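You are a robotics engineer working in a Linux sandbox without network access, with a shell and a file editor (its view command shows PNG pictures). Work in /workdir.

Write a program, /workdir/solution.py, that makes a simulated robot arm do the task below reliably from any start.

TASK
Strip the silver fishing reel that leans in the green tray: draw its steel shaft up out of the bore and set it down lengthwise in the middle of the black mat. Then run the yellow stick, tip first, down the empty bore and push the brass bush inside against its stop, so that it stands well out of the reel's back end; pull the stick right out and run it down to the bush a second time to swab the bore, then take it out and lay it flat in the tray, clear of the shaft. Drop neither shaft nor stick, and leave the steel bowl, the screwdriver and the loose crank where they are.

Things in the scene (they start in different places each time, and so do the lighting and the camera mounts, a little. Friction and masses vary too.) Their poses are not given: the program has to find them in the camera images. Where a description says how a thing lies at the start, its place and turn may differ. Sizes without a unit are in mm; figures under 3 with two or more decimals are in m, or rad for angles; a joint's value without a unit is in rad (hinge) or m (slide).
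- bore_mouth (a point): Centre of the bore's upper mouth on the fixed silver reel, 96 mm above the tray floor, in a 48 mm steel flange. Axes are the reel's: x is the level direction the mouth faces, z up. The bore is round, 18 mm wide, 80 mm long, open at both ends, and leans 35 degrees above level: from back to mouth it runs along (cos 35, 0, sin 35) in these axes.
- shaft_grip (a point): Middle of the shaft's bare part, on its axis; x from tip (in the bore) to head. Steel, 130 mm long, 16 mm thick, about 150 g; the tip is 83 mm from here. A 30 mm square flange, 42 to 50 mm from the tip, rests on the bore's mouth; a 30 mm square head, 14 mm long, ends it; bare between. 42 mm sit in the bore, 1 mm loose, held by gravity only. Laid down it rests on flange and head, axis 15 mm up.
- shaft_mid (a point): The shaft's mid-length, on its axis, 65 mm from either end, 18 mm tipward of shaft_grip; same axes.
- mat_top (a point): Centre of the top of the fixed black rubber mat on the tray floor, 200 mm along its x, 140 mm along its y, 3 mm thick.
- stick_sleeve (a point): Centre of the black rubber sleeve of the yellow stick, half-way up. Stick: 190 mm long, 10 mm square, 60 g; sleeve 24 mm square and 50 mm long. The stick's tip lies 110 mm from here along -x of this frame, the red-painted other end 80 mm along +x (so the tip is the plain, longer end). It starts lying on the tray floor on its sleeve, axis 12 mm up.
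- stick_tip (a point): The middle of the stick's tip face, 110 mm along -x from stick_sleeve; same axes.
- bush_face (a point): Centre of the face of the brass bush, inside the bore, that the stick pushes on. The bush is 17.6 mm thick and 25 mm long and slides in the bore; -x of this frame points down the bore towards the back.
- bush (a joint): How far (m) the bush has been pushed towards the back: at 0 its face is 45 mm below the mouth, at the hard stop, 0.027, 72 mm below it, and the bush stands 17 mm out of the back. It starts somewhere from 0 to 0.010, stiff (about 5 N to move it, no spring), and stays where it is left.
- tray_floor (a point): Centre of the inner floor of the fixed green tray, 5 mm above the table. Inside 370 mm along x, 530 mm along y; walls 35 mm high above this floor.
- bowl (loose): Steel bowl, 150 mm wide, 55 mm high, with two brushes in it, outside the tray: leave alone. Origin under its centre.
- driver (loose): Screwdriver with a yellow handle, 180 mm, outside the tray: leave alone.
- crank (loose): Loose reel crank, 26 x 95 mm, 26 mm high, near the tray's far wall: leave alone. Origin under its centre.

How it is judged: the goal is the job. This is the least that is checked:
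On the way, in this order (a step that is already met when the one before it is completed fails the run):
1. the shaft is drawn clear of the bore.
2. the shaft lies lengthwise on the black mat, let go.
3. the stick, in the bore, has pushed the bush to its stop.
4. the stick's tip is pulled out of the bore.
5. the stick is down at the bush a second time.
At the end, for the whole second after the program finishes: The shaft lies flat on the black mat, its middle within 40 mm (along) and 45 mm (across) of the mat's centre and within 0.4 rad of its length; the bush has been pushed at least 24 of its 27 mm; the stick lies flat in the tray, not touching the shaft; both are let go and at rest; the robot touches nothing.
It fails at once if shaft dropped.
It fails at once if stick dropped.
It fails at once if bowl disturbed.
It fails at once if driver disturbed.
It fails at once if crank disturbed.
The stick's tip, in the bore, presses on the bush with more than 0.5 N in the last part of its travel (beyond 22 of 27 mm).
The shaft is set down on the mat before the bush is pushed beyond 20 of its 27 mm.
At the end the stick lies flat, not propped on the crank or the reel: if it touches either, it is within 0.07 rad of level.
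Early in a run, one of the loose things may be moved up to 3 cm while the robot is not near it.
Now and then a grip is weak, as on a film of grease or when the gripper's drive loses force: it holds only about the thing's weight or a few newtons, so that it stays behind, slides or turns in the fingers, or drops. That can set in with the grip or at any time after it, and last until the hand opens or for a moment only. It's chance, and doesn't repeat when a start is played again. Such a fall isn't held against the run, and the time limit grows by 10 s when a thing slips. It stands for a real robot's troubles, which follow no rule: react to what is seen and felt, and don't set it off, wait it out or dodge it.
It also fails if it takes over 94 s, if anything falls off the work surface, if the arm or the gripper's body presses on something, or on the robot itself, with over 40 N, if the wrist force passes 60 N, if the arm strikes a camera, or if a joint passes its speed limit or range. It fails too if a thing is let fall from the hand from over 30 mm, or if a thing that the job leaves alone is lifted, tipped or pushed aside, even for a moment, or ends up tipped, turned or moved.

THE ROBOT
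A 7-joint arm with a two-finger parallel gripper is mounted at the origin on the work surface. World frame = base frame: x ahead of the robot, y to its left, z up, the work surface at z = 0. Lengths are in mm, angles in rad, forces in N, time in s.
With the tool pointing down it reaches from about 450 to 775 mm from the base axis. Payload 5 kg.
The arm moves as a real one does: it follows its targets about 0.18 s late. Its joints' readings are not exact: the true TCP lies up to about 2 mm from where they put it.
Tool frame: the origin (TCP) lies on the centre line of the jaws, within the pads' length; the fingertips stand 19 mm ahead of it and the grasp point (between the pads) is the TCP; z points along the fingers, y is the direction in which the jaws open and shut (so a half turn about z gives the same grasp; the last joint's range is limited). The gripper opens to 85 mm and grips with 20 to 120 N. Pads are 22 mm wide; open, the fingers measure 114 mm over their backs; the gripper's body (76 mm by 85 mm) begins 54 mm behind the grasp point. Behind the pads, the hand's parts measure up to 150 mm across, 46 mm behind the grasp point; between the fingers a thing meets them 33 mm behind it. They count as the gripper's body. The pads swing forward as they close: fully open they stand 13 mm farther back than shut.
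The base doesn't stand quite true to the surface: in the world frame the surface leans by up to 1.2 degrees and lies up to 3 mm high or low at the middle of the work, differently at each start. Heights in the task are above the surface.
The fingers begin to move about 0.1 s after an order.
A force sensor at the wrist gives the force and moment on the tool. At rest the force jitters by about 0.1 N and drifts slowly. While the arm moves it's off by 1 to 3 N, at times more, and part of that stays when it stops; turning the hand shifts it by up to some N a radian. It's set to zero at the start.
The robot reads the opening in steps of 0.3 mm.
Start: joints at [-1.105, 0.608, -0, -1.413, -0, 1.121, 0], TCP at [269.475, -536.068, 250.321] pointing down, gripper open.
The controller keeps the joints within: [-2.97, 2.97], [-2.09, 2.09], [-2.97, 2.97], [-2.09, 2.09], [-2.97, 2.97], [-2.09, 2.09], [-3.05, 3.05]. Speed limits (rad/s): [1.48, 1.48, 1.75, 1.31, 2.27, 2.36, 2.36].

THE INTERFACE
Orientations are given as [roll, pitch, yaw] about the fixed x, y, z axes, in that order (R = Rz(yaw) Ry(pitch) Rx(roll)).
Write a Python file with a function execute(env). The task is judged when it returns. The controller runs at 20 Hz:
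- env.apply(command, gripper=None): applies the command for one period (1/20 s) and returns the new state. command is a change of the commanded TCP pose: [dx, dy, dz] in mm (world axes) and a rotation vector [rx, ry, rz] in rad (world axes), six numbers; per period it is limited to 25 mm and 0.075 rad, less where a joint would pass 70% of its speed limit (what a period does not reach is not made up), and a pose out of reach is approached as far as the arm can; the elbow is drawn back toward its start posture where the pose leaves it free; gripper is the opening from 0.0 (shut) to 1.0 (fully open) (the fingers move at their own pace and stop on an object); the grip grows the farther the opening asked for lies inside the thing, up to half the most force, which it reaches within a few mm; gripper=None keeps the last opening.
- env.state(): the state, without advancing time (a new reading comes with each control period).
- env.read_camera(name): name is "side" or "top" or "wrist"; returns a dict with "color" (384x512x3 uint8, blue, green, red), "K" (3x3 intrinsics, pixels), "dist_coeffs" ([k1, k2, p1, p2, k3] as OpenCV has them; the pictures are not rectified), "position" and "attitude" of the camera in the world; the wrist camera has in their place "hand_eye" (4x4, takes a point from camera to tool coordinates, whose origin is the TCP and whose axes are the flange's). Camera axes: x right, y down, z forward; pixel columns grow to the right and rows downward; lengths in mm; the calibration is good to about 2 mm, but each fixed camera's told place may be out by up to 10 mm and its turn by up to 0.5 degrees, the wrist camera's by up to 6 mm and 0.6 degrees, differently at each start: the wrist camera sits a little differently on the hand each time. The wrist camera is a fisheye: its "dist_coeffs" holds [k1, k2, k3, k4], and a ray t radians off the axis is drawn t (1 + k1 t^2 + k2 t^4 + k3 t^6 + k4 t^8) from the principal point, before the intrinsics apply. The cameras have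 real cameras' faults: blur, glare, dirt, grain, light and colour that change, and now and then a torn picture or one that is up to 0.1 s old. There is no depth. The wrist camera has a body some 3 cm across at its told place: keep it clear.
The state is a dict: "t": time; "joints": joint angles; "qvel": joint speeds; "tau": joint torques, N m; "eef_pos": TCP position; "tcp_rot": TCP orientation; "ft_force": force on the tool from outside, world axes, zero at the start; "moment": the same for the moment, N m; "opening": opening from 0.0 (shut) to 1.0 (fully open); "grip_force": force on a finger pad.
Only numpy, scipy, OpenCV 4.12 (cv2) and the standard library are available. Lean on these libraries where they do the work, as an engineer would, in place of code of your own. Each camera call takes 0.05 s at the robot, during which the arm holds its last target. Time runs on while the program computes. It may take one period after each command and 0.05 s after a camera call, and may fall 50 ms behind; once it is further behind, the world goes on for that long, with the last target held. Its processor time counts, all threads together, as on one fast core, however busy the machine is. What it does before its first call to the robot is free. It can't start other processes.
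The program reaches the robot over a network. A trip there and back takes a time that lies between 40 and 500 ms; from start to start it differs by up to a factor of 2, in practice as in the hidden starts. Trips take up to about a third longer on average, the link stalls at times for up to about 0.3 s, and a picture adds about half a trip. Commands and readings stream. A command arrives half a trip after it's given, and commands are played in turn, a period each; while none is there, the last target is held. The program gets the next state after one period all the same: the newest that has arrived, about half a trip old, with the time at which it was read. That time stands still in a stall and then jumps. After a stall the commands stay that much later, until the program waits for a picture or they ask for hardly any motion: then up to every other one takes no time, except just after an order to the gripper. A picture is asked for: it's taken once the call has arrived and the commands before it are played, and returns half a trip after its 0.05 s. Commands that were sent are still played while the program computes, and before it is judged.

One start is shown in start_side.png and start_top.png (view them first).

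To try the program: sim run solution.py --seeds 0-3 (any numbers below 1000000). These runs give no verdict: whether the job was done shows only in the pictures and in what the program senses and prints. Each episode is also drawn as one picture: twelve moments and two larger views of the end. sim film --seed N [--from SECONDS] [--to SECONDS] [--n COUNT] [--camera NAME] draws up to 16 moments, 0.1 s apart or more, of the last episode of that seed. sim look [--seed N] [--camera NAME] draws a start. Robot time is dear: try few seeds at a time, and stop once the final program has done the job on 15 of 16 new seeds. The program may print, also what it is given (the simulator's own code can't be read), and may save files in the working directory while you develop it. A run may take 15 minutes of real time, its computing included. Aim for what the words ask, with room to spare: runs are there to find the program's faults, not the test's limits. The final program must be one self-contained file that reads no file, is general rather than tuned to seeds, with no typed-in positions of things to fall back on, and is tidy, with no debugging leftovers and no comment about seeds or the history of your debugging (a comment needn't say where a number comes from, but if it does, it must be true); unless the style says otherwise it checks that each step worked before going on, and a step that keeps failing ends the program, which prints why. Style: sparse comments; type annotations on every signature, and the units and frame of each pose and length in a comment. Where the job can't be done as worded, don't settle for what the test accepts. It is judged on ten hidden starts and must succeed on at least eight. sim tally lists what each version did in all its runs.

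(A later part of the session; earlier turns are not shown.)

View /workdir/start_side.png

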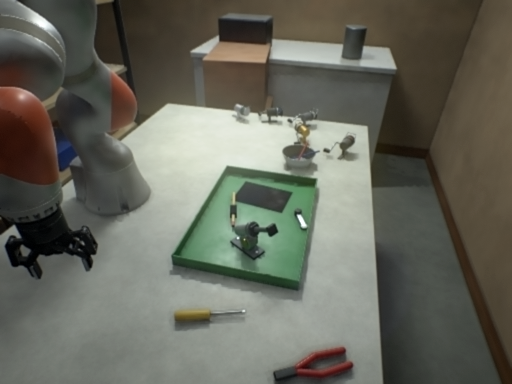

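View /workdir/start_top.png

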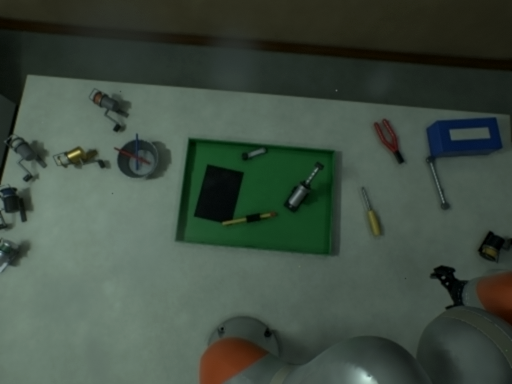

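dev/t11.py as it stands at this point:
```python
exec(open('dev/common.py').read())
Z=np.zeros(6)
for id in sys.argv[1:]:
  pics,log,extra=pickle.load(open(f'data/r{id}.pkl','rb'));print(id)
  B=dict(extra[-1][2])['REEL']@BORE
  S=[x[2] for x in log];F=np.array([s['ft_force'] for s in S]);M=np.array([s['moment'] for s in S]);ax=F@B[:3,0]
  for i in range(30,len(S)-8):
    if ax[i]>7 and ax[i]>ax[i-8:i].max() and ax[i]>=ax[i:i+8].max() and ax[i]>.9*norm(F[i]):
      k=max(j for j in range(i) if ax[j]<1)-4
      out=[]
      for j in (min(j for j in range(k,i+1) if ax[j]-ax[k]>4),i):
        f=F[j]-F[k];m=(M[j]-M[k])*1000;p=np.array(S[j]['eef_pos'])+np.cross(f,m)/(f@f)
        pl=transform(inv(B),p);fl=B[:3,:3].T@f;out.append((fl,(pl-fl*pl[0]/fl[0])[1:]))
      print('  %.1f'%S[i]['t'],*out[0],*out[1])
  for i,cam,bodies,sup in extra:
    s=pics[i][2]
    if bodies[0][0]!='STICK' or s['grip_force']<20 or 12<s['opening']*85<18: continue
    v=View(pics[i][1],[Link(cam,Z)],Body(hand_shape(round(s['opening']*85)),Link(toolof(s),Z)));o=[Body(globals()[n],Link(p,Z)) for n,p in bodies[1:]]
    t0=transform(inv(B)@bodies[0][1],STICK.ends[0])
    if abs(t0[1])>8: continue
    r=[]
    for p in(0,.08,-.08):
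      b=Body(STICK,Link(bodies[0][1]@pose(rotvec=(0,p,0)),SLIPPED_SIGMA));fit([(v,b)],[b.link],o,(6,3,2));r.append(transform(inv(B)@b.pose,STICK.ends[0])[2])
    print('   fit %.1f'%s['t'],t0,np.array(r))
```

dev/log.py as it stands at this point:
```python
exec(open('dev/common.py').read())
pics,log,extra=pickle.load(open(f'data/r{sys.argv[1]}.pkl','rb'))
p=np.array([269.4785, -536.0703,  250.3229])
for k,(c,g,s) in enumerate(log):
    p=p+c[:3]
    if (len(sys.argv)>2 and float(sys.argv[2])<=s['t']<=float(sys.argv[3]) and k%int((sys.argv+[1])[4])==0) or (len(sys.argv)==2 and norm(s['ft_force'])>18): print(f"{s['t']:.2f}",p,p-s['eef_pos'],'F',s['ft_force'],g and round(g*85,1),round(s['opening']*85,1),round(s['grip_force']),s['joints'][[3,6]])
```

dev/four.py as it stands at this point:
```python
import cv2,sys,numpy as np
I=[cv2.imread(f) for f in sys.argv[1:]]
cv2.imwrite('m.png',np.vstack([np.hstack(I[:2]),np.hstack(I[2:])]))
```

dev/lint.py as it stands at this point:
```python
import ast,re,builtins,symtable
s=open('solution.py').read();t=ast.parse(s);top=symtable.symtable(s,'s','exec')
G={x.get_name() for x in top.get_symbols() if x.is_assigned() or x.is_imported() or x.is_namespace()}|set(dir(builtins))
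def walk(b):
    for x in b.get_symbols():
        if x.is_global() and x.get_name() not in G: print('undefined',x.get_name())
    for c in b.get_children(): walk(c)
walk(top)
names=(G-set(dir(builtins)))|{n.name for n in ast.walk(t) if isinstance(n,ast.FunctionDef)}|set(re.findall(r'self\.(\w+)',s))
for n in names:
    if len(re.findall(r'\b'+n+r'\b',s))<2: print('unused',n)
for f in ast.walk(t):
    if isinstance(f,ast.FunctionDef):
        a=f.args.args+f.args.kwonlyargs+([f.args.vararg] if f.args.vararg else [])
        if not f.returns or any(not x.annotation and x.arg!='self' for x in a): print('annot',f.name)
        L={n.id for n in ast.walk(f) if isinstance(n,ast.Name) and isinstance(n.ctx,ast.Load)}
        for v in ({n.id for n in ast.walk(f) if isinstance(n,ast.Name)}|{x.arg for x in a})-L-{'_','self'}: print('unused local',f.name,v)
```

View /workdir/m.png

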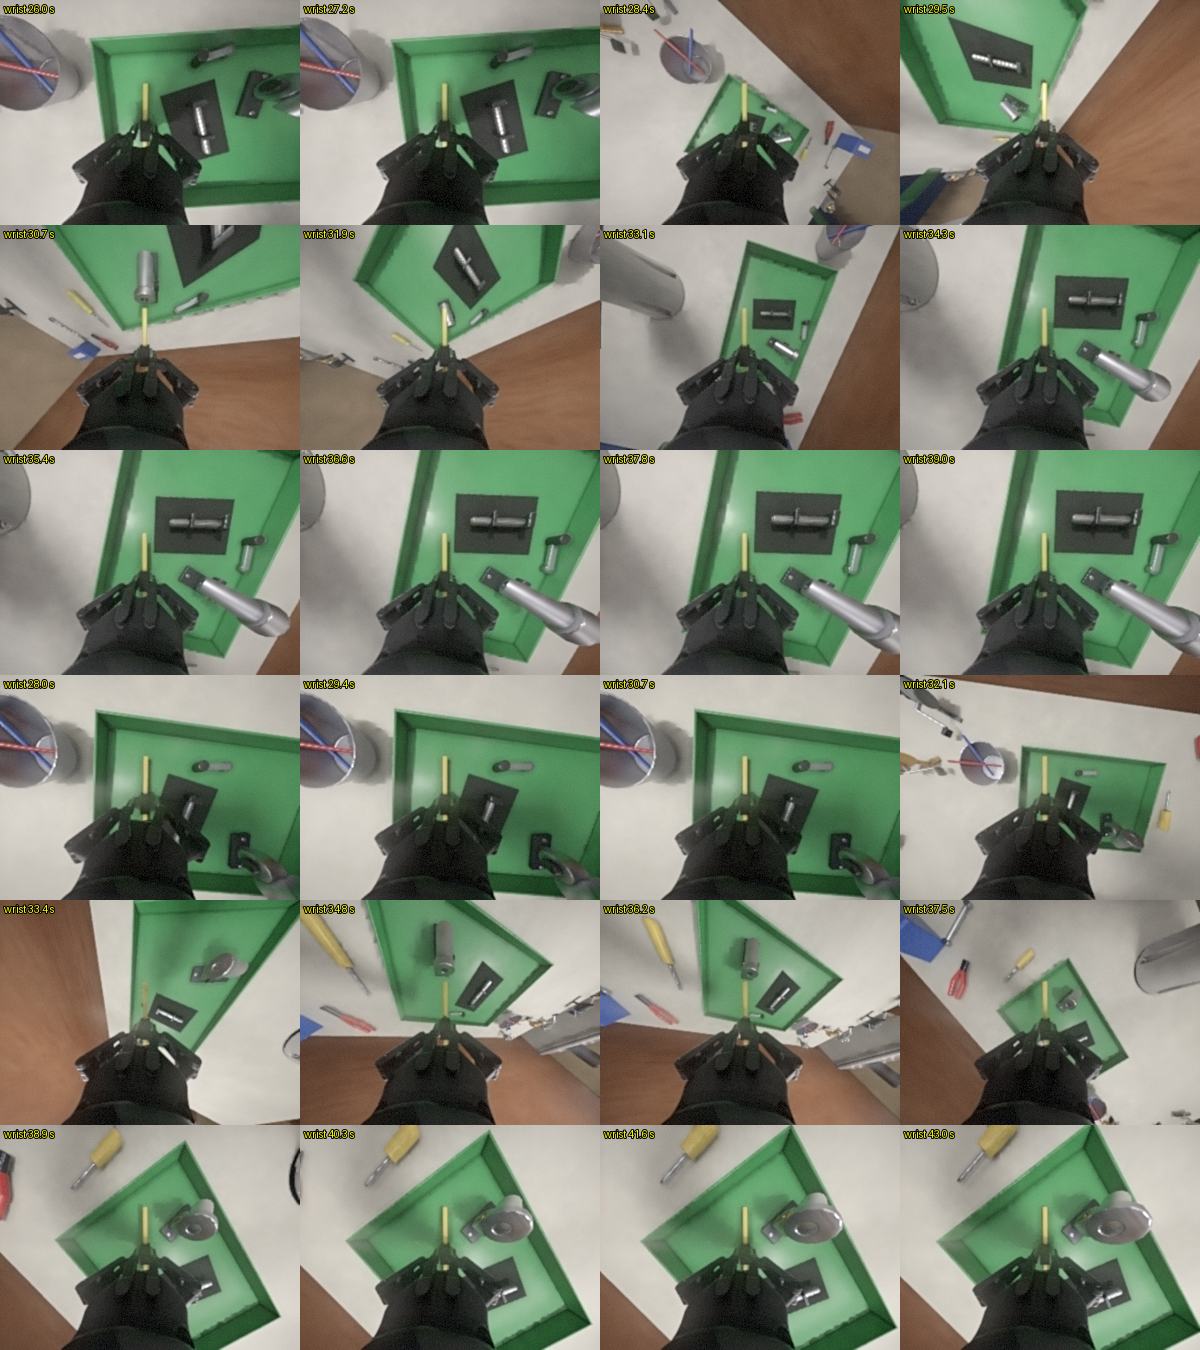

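```bash
cd /workdir; sim run probe.py --seeds 106 | cut -c1-170
```

```text
seed 106: ran (61.98 s, 3.26 s of it while the program computed)
  peaks (forces smoothed over 0.04 s; joint_speed as a share of its limit): {'wrist_N': 30.89, 'joint_speed': 0.56}
  printed:
      6.4-  6.7 cpu0.30 find_reel: [ 469.33 -119.45   98.19] 0.16 sup 0.69 mount [-3.64 -0.92  1.83 -0.2   0.62 -0.49]
      6.7-  7.1 cpu0.30 best_fit: stick sup 0.93 sig 20.0/0.0 dev [-0.91 -5.05  0.   -0.   -0.    0.58]
      7.1-  7.1 cpu0.02 choose_grasp: [ 509.89 -143.59  126.07    0.05   -0.22    0.18] w 16.0 open 38.0 room 22 cam@tip False
      9.4-  9.4 cpu0.02 best_fit: shaft sup 0.84 sig 0.3/0.4 dev [-0.29 -0.04  0.28  0.27 -0.11 -0.99]
      9.5-  9.5 cpu0.01 choose_grasp: [ 509.56 -143.    126.8     0.04   -0.22    0.16] w 16.0 open 38.0 room 22 cam@tip False
     11.8- 12.8 cpu0.02 close_on: 13.7 59N F [-0.18 -0.01  2.66] err [-0.08  0.03 -0.07]
     14.1- 14.1 cpu0.02 best_fit: shaft sup 1.00 sig 4.0/0.5 dev [-0.98  0.05 -0.05  0.09  1.67  0.11]
     13.8- 14.1 cpu0.05 has_slipped: False tip in bore [-32.25   0.33   0.92] tool dev [-0.17  0.05 -0.01]
     15.8- 15.8 cpu0.02 best_fit: shaft sup 1.00 sig 4.0/0.5 dev [-0.91  0.09 -0.07  0.07  1.35  0.14]
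     15.4- 15.8 cpu0.07 has_slipped: False tip in bore [17.73  0.38  0.93] tool dev [-0.14  0.03 -0.04]
     17.7- 17.7 cpu0.02 best_fit: shaft sup 0.87 sig 4.0/0.5 dev [-0.03  0.05 -0.12  0.02  0.69  0.03]
     17.4- 17.7 cpu0.08 has_slipped: False tip in bore [ 56.94 190.44  36.63] tool dev [ 0.02  0.11 -0.02]
     17.7- 18.0 cpu0.35 best_fit: stick sup 0.67 sig 20.0/0.0 dev [-0.05 -2.65 -0.    0.   -0.   -1.37]
     20.1- 21.3 cpu0.03 feed: [6.  2.5] stop=True axial 8.3 side 1.7
    the shaft lies on the mat, 3 mm from its centre
     23.5- 23.5 cpu0.04 choose_grasp: [581.84 174.79  30.19   0.02  -0.22   0.06] w 24.0 open 46.0 room 37 cam@tip True
     25.3- 25.3 cpu0.02 best_fit: stick sup 0.99 sig 20.0/0.0 dev [-0.31 -0.16  0.   -0.   -0.    2.15]
     25.4- 25.4 cpu0.04 choose_grasp: [582.11 175.09  30.     0.03  -0.22   0.1 ] w 24.0 open 46.0 room 39 cam@tip True
     28.1- 29.1 cpu0.02 close_on: 22.5 58N F [-4.78 -2.04 12.29] err [-0.04 -0.   -0.07]
     33.9- 33.9 cpu0.02 best_fit: stick sup 1.00 sig 4.0/0.5 dev [-0.3   0.68  0.01 -0.02 -1.88 -0.21]
     33.4- 33.9 cpu0.10 has_slipped: False tip in bore [18.68  0.3  -0.21] tool dev [-0.32  0.13  0.2 ]
     36.0- 40.1 cpu0.09 feed: [38.  40.  27.5 18.   8.5  5. ] stop=True axial 18.5 side 1.8
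     40.6- 40.6 cpu0.02 best_fit: stick sup 1.00 sig 4.0/0.5 dev [-0.15 -0.11  0.07 -0.   -1.79  0.02]
     40.1- 40.6 cpu0.10 has_slipped: False tip in bore [-73.55  -0.79   0.19] tool dev [-0.2  -0.31  0.01]
    the bush is against its stop, with the tip 73.2 mm down the bore
     40.6- 40.9 cpu0.01 feed: [10 40] stop=False axial -0.0 side 0.8
     41.6- 41.6 cpu0.02 best_fit: stick sup 1.00 sig 4.0/0.5 dev [-0.12 -0.29  0.09 -0.01 -1.57  0.11]
     41.3- 41.6 cpu0.06 has_slipped: False tip in bore [-63.41  -0.26   0.47] tool dev [-0.2  -0.07  0.11]
     43.8- 43.8 cpu0.02 best_fit: stick sup 1.00 sig 4.0/0.5 dev [-0.01 -0.19  0.01 -0.02 -1.95  0.07]
     43.5- 43.8 cpu0.05 has_slipped: False tip in bore [17.54  0.16 -0.02] tool dev [-0.01  0.37  0.65]
     45.9- 49.2 cpu0.09 feed: [59.  40.   6.5 18.   8.5  5. ] stop=True axial 18.7 side 2.4
     49.5- 49.6 cpu0.02 best_fit: stick sup 1.00 sig 4.0/0.5 dev [-0.17 -0.16  0.07 -0.01 -1.83  0.02]
     49.2- 49.6 cpu0.06 has_slipped: False tip in bore [-73.53  -0.84  -0.04] tool dev [-0.08 -0.29  0.31]
    the bush is against its stop, with the tip 73.5 mm down the bore
     49.6- 49.8 cpu0.01 feed: [10 40] stop=False axial 0.1 side 1.1
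     50.5- 50.5 cpu0.02 best_fit: stick sup 1.00 sig 4.0/0.5 dev [-0.1  -0.29  0.09 -0.   -1.54  0.11]
     50.2- 50.5 cpu0.05 has_slipped: False tip in bore [-63.35  -0.46   0.56] tool dev [-0.18 -0.1   0.11]
     52.6- 52.6 cpu0.02 best_fit: stick sup 1.00 sig 4.0/0.5 dev [-0.02 -0.18  0.01 -0.02 -1.91  0.07]
     52.4- 52.6 cpu0.06 has_slipped: False tip in bore [17.87 -0.16 -0.09] tool dev [0.06 0.18 0.71]
     54.9- 54.9 cpu0.02 best_fit: stick sup 1.00 sig 4.0/0.5 dev [ 0.09 -0.12  0.   -0.02 -1.37  0.27]
     54.6- 54.9 cpu0.05 has_slipped: False tip in bore [ 47.87 -90.15  40.55] tool dev [ 0.44 -0.01  0.24]
     57.0- 58.4 cpu0.04 feed: [6.  2.5] stop=True axial 9.7 side 1.7
     60.5- 60.5 cpu0.02 best_fit: stick sup 0.99 sig 20.0/0.0 dev [-0.17 -0.12 -0.    0.   -0.   -0.03]
    job done
    saved data/r71025.pkl
seed 106 drawn, picture: /workdir/pics/film_32_106.png
1 run
```

```bash
cd /workdir; python3 dev/t11.py 71025 | grep fit; python3 dev/log.py 71025 28 29.8 1 | cut -c1-140
```

```text
   fit 33.8 [18.47  1.79 -3.41] [-3.95 -3.93 -3.97]
   fit 40.5 [-73.65  -0.36  -3.16] [-4.69 -4.66 -5.07]
   fit 41.6 [-63.5   -0.25  -2.5 ] [-4.08 -3.74 -4.31]
   fit 43.8 [17.58  0.48 -3.77] [-4.31 -4.19 -4.29]
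   fit 49.5 [-73.64  -0.47  -3.45] [-5.08 -4.75 -5.43]
   fit 50.5 [-63.42  -0.47  -2.34] [-3.86 -3.46 -4.1 ]
   fit 52.6 [17.91  0.15 -3.75] [-4.3  -4.3  -4.31]
28.03 [559.77 159.7   30.01] [ 0.4   0.05 -1.79] F [-0.85 -0.61 -0.09] None 46.1 0 [-1.76  0.26]
28.08 [559.77 159.7   30.01] [ 0.27  0.03 -1.19] F [-0.97 -0.06  0.11] None 46.1 0 [-1.76  0.26]
28.12 [559.77 159.7   30.01] [ 0.2   0.02 -0.81] F [-1.    0.16  0.1 ] None 46.1 0 [-1.76  0.26]
28.18 [559.77 159.7   30.01] [ 0.13  0.02 -0.45] F [-0.68  0.23 -0.07] 46.1 46.1 0 [-1.76  0.26]
28.23 [559.77 159.7   30.01] [ 0.08  0.02 -0.27] F [-0.61  0.13  0.12] 41.1 46.1 0 [-1.76  0.26]
28.28 [559.77 159.7   30.01] [ 0.05  0.   -0.16] F [-0.57  0.03 -0.16] 36.1 46.1 0 [-1.76  0.26]
28.33 [559.77 159.7   30.01] [ 0.04 -0.   -0.09] F [-0.4   0.04  0.18] 31.1 46.1 0 [-1.76  0.26]
28.37 [559.77 159.7   30.01] [ 0.03  0.   -0.06] F [-0.49 -0.11 -0.02] 29.0 46.1 0 [-1.76  0.26]
28.43 [559.77 159.7   30.01] [ 0.02 -0.01 -0.03] F [-0.47 -0.16  0.05] 27.5 46.1 0 [-1.76  0.26]
28.48 [559.77 159.7   30.01] [ 0.01  0.   -0.02] F [-0.37 -0.18  0.13] 26.0 46.1 0 [-1.76  0.26]
28.53 [559.77 159.7   30.01] [ 0.01  0.   -0.01] F [-0.36 -0.13  0.13] 24.5 46.1 0 [-1.76  0.26]
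28.58 [559.77 159.7   30.01] [0.01 0.   0.  ] F [-0.54  0.02  0.09] 23.0 41.5 0 [-1.76  0.26]
28.63 [559.77 159.7   30.01] [ 0.01 -0.01 -0.  ] F [-0.33 -0.04  0.21] 21.5 36.4 0 [-1.76  0.26]
28.68 [559.77 159.7   30.01] [ 0.01 -0.    0.  ] F [-0.38 -0.18  0.29] 20.0 31.6 0 [-1.76  0.26]
28.73 [559.77 159.7   30.01] [ 0.01 -0.    0.  ] F [-0.36  0.05  0.2 ] 18.5 29.2 0 [-1.76  0.25]
28.77 [559.77 159.7   30.01] [ 0.01 -0.01  0.  ] F [-0.51  0.06  0.3 ] 17.0 27.6 0 [-1.76  0.25]
28.83 [559.77 159.7   30.01] [ 0.   -0.01  0.  ] F [-0.36 -0.14  0.2 ] None 26.0 0 [-1.76  0.25]
28.88 [559.77 159.7   30.01] [-0.01  0.01 -0.  ] F [-0.12 -1.02  0.67] None 24.6 0 [-1.76  0.25]
28.93 [559.77 159.7   30.01] [-0.02  0.01 -0.07] F [-2.17 -0.98  5.29] None 23.3 19 [-1.76  0.25]
28.98 [559.77 159.7   30.02] [-0.02  0.01 -0.15] F [-5.03 -1.67 11.48] None 22.5 51 [-1.76  0.25]
29.02 [559.76 159.69  30.08] [-0.03  0.   -0.12] F [-5.44 -1.93 12.25] None 22.5 58 [-1.76  0.25]
29.08 [559.75 159.68  30.14] [-0.04 -0.01 -0.06] F [-5.45 -1.81 12.22] None 22.5 58 [-1.76  0.25]
29.62 [559.75 159.68  32.85] [-0.03  0.01  2.61] F [-2.83 -0.91  6.3 ] None 22.5 58 [-1.76  0.25]
29.68 [559.75 159.68  38.28] [-0.02  0.01  8.04] F [-2.73 -1.03  6.41] None 22.5 58 [-1.76  0.25]
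29.73 [559.75 159.68  46.42] [-0.03  0.01 16.18] F [-2.72 -0.94  6.14] None 22.5 58 [-1.76  0.25]
29.77 [559.75 159.68  57.28] [ 0.02  0.02 26.98] F [-0.06 -0.19 -0.77] None 22.5 59 [-1.76  0.25]
```

```bash
cd /workdir; md5sum solution.py; sim run solution.py --seeds 108-111 | cut -c1-190; python3 dev/four.py pics/film_*_10[89].png pics/film_*_11[01].png
```

View /workdir/m.png

```text
d750e61a2f2da7014da7ac8f4dedb8b1  solution.py
seed 108: ran (61.09 s, 2.83 s of it while the program computed)
  peaks (forces smoothed over 0.04 s; joint_speed as a share of its limit): {'wrist_N': 24.07, 'joint_speed': 0.58}
  printed:
    the shaft lies on the mat, 2 mm from its centre
    the bush is against its stop, with the tip 72.5 mm down the bore
    the bush is against its stop, with the tip 72.4 mm down the bore
    job done
seed 109: ran (60.63 s, 2.75 s of it while the program computed)
  peaks (forces smoothed over 0.04 s; joint_speed as a share of its limit): {'wrist_N': 20.4, 'joint_speed': 0.58}
  printed:
    the shaft lies on the mat, 4 mm from its centre
    the bush is against its stop, with the tip 72.5 mm down the bore
    the bush is against its stop, with the tip 72.8 mm down the bore
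    job done
seed 110: ran (57.52 s, 2.7 s of it while the program computed)
  peaks (forces smoothed over 0.04 s; joint_speed as a share of its limit): {'wrist_N': 23.59, 'joint_speed': 0.58}
  printed:
    the shaft lies on the mat, 5 mm from its centre
    the bush is against its stop, with the tip 72.7 mm down the bore
    the bush is against its stop, with the tip 73.1 mm down the bore
    job done
seed 111: ran (58.03 s, 2.76 s of it while the program computed)
  peaks (forces smoothed over 0.04 s; joint_speed as a share of its limit): {'wrist_N': 19.49, 'joint_speed': 0.58}
  printed:
    the shaft lies on the mat, 3 mm from its centre
    the bush is against its stop, with the tip 72.4 mm down the bore
    the bush is against its stop, with the tip 72.4 mm down the bore
    job done
seed 108 drawn, picture: /workdir/pics/film_36_108.png
seed 109 drawn, picture: /workdir/pics/film_36_109.png
seed 110 drawn, picture: /workdir/pics/film_36_110.png
seed 111 drawn, picture: /workdir/pics/film_36_111.png
4 run
```

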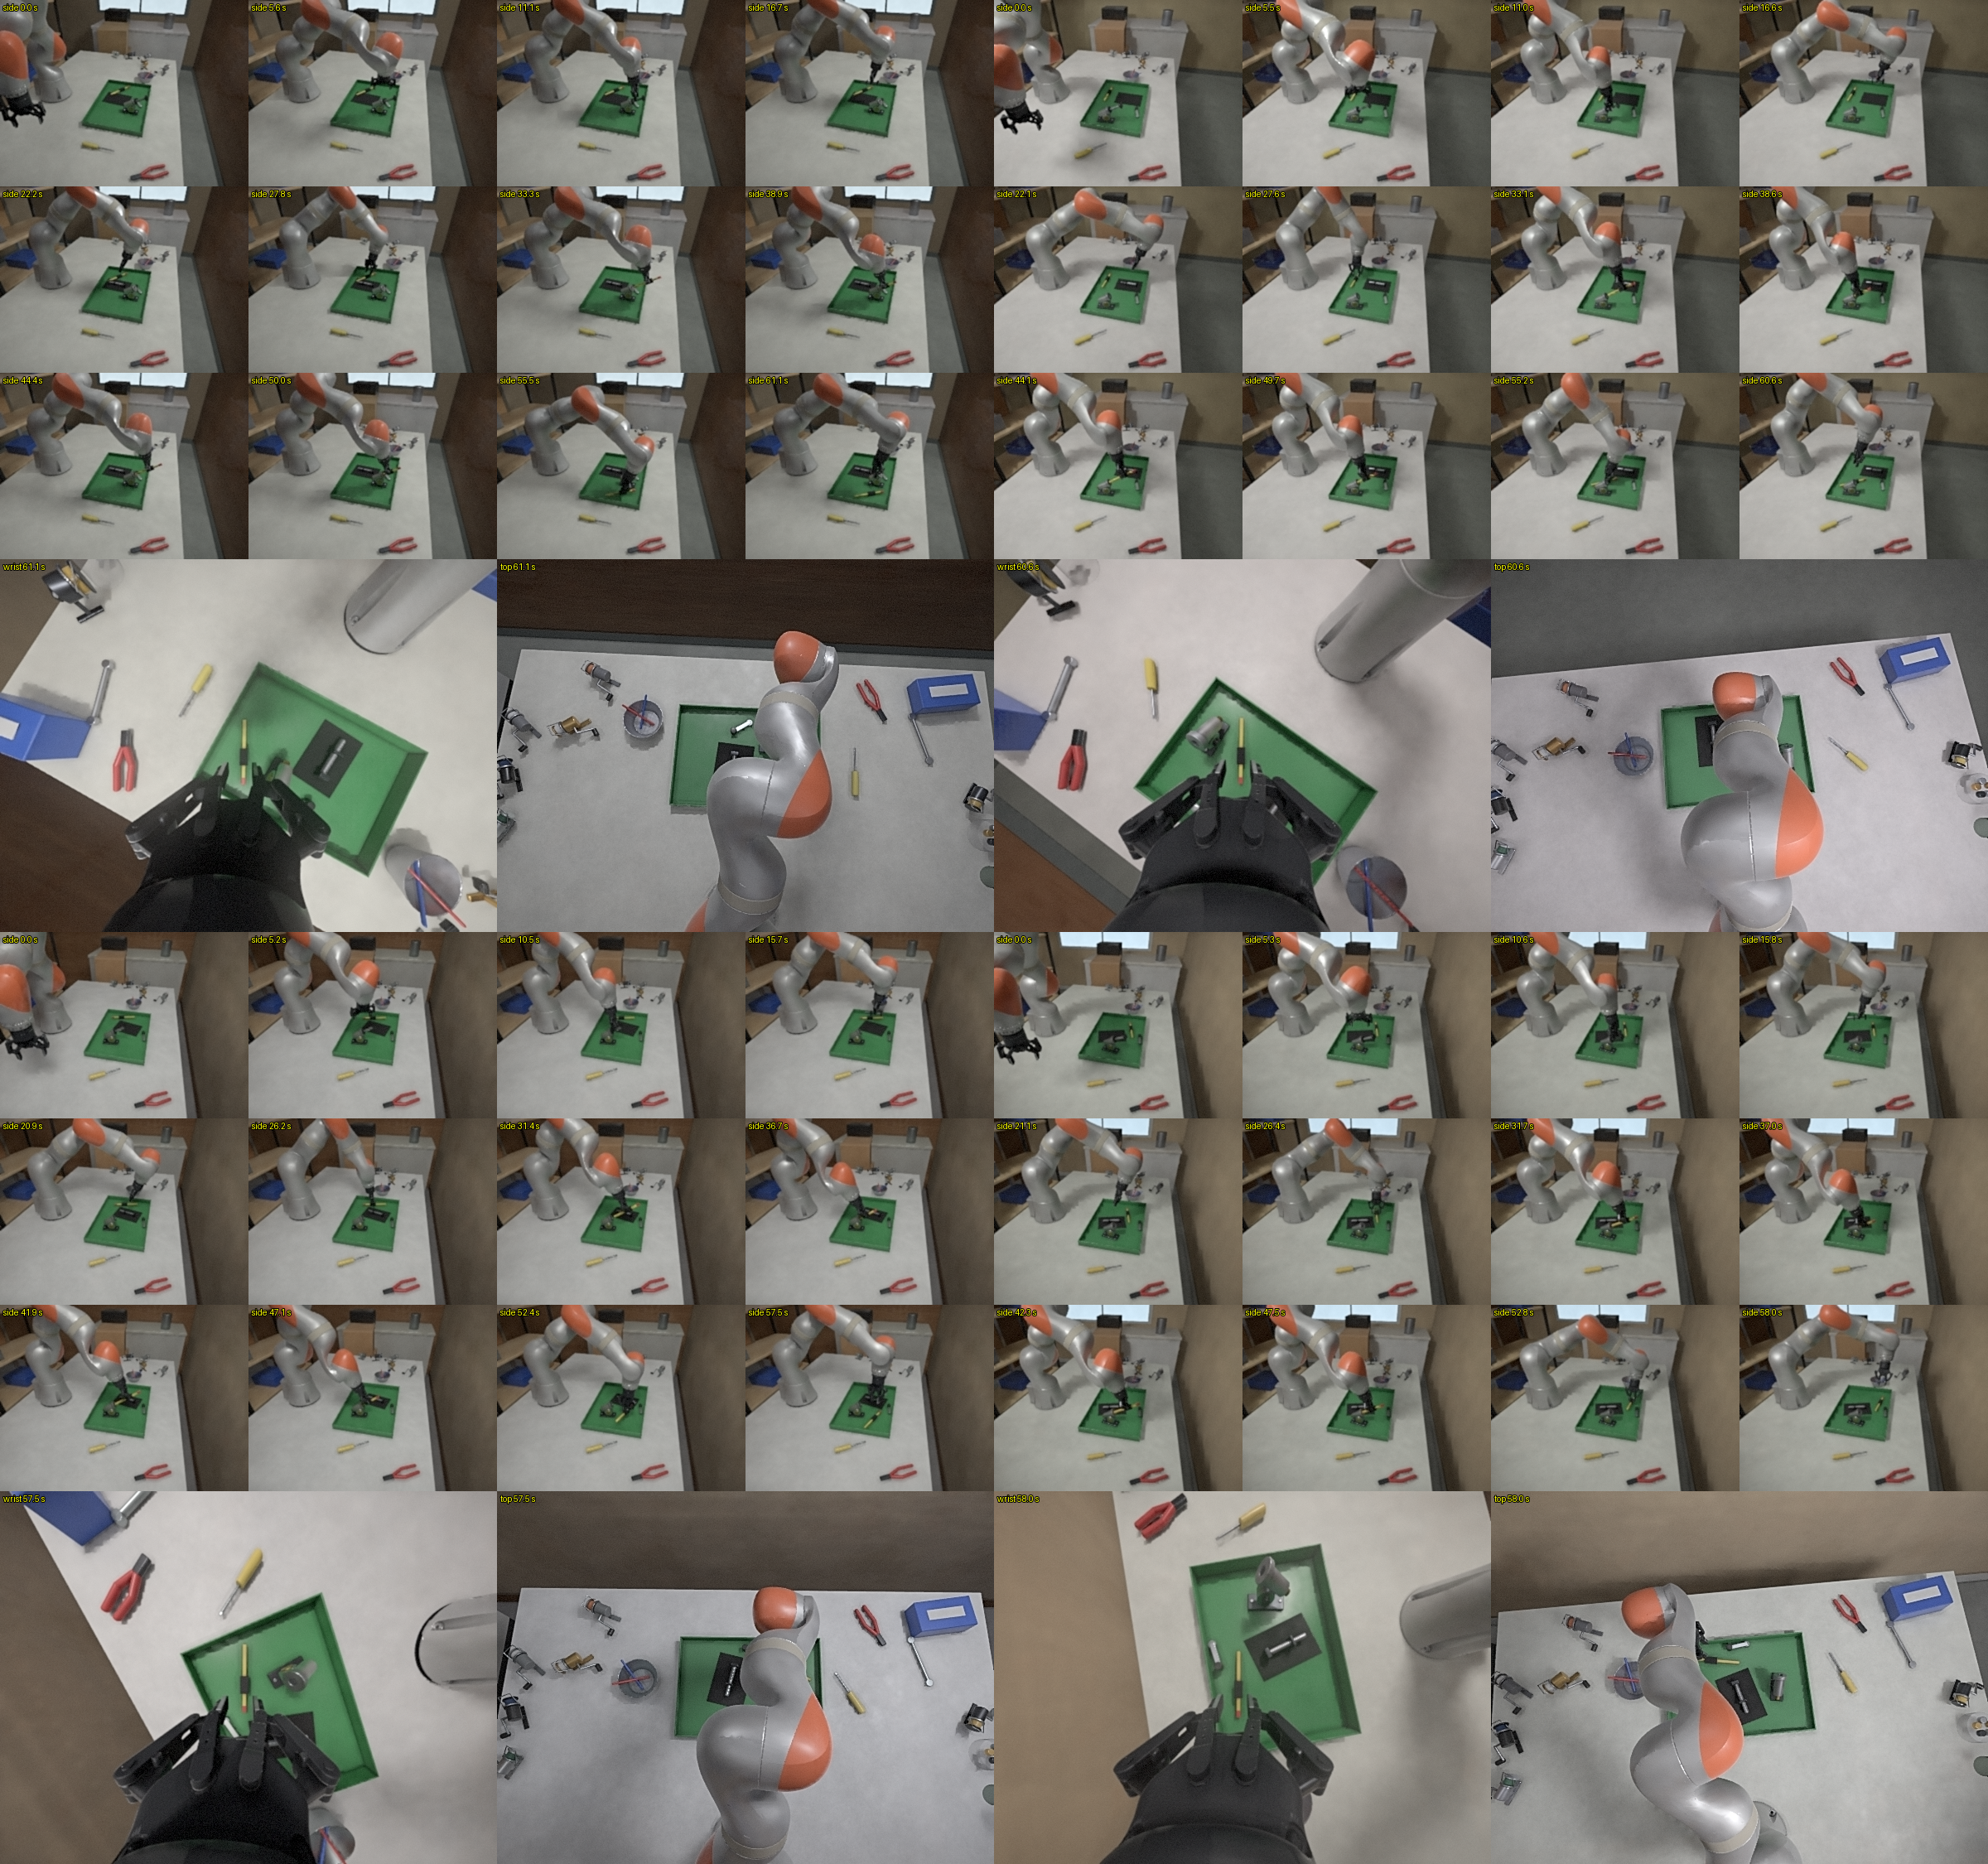

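```bash
cd /workdir; sim run solution.py --seeds 112-115 | cut -c1-190; python3 dev/four.py pics/film_*_11[2-5].png
```

View /workdir/m.png

```text
seed 112: ran (60.47 s, 2.76 s of it while the program computed)
  peaks (forces smoothed over 0.04 s; joint_speed as a share of its limit): {'wrist_N': 27.3, 'joint_speed': 0.53}
  printed:
    the shaft lies on the mat, 5 mm from its centre
    the bush is against its stop, with the tip 72.2 mm down the bore
    the bush is against its stop, with the tip 72.4 mm down the bore
    job done
seed 113: ran (56.73 s, 2.73 s of it while the program computed)
  peaks (forces smoothed over 0.04 s; joint_speed as a share of its limit): {'wrist_N': 20.42, 'joint_speed': 0.58}
  printed:
    the shaft lies on the mat, 7 mm from its centre
    the bush is against its stop, with the tip 72.6 mm down the bore
    the bush is against its stop, with the tip 72.6 mm down the bore
    job done
seed 114: ran (55.97 s, 3.33 s of it while the program computed)
  peaks (forces smoothed over 0.04 s; joint_speed as a share of its limit): {'wrist_N': 25.07, 'joint_speed': 0.54}
  printed:
    the shaft lies on the mat, 3 mm from its centre
    the bush is against its stop, with the tip 71.9 mm down the bore
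    the bush is against its stop, with the tip 72.4 mm down the bore
    job done
seed 115: ran (60.93 s, 3.23 s of it while the program computed)
  peaks (forces smoothed over 0.04 s; joint_speed as a share of its limit): {'wrist_N': 19.3, 'joint_speed': 0.57}
  printed:
    the shaft lies on the mat, 1 mm from its centre
    the bush is against its stop, with the tip 72.7 mm down the bore
    the bush is against its stop, with the tip 73.0 mm down the bore
    job done
seed 112 drawn, picture: /workdir/pics/film_40_112.png
seed 113 drawn, picture: /workdir/pics/film_40_113.png
seed 114 drawn, picture: /workdir/pics/film_40_114.png
seed 115 drawn, picture: /workdir/pics/film_40_115.png
4 run
```

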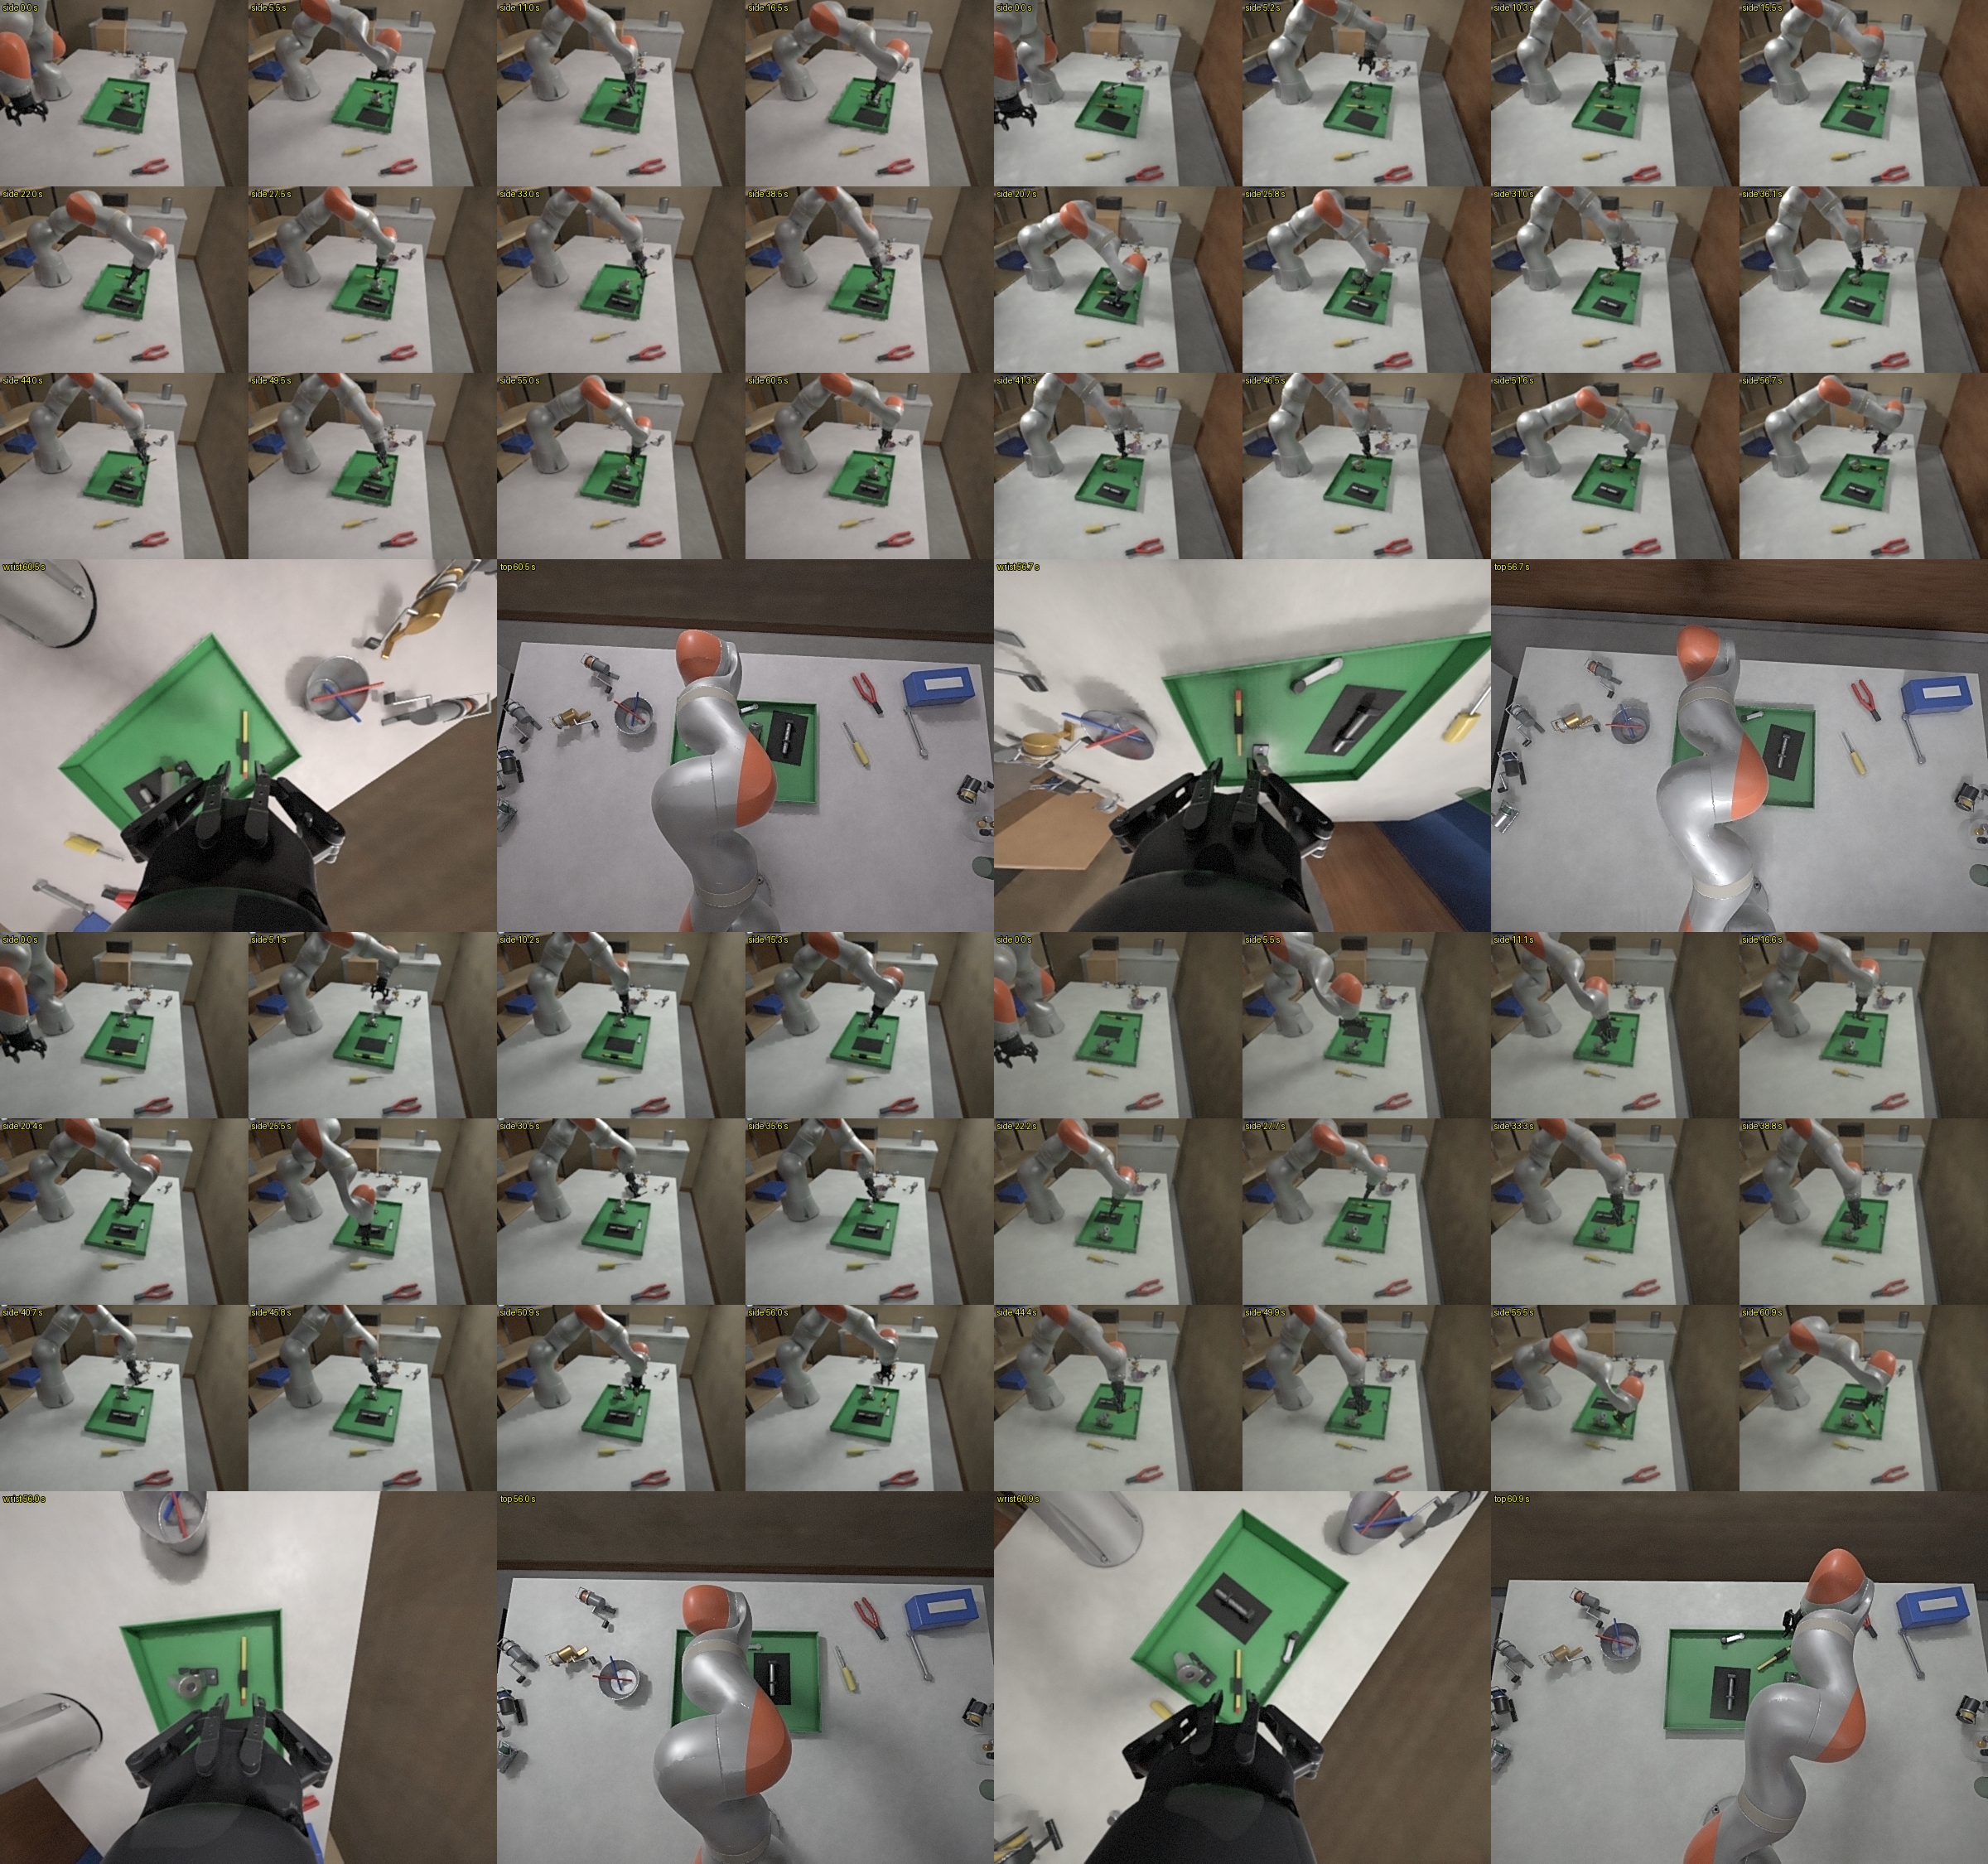

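```bash
cd /workdir; sim tally | cut -c1-220; md5sum solution.py; wc -l solution.py; python3 dev/lint.py; grep -niE "seed|debug|pickle|open\(|imwrite|todo" solution.py
```

```text
versions 1-5: 8 runs
version 6, probe.py: 2 runs, on seeds 0-1; peak wrist force 37 N, highest fall 0 mm, largest shift of a thing to be left alone 0 mm
version 7, probe.py: 2 runs, on seeds 3-4; peak wrist force 20 N, highest fall 0 mm, largest shift of a thing to be left alone 0 mm
version 8, probe.py: 4 runs, on seeds 5-8; peak wrist force 29 N, highest fall 0 mm, largest shift of a thing to be left alone 0 mm
version 9, probe.py: 1 runs, on seeds 9; peak wrist force 23 N, highest fall 124 mm, largest shift of a thing to be left alone 0 mm
version 10, probe.py: 1 runs, on seeds 10; peak wrist force 19 N, highest fall 74 mm, largest shift of a thing to be left alone 0 mm
version 11, probe.py: 1 runs, on seeds 11; peak wrist force 22 N, highest fall 107 mm, largest shift of a thing to be left alone 0 mm
version 12, probe.py: 1 runs, on seeds 12; peak wrist force 20 N, highest fall 0 mm, largest shift of a thing to be left alone 0 mm
version 13, probe.py: 1 runs, on seeds 13; peak wrist force 20 N, highest fall 62 mm, largest shift of a thing to be left alone 0 mm
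version 14, probe.py: 1 runs, on seeds 11; peak wrist force 27 N, highest fall 125 mm, largest shift of a thing to be left alone 0 mm
version 15, probe.py: 1 runs, on seeds 11; peak wrist force 29 N, highest fall 125 mm, largest shift of a thing to be left alone 0 mm
version 16, solution.py as it stands: 16 runs, on seeds 100-115; peak wrist force 27 N, highest fall 0 mm, largest shift of a thing to be left alone 0 mm
version 17, probe.py: 1 runs, on seeds 106; peak wrist force 31 N, highest fall 0 mm, largest shift of a thing to be left alone 0 mm
d750e61a2f2da7014da7ac8f4dedb8b1  solution.py
1548 solution.py
unused annotations
unused execute
```

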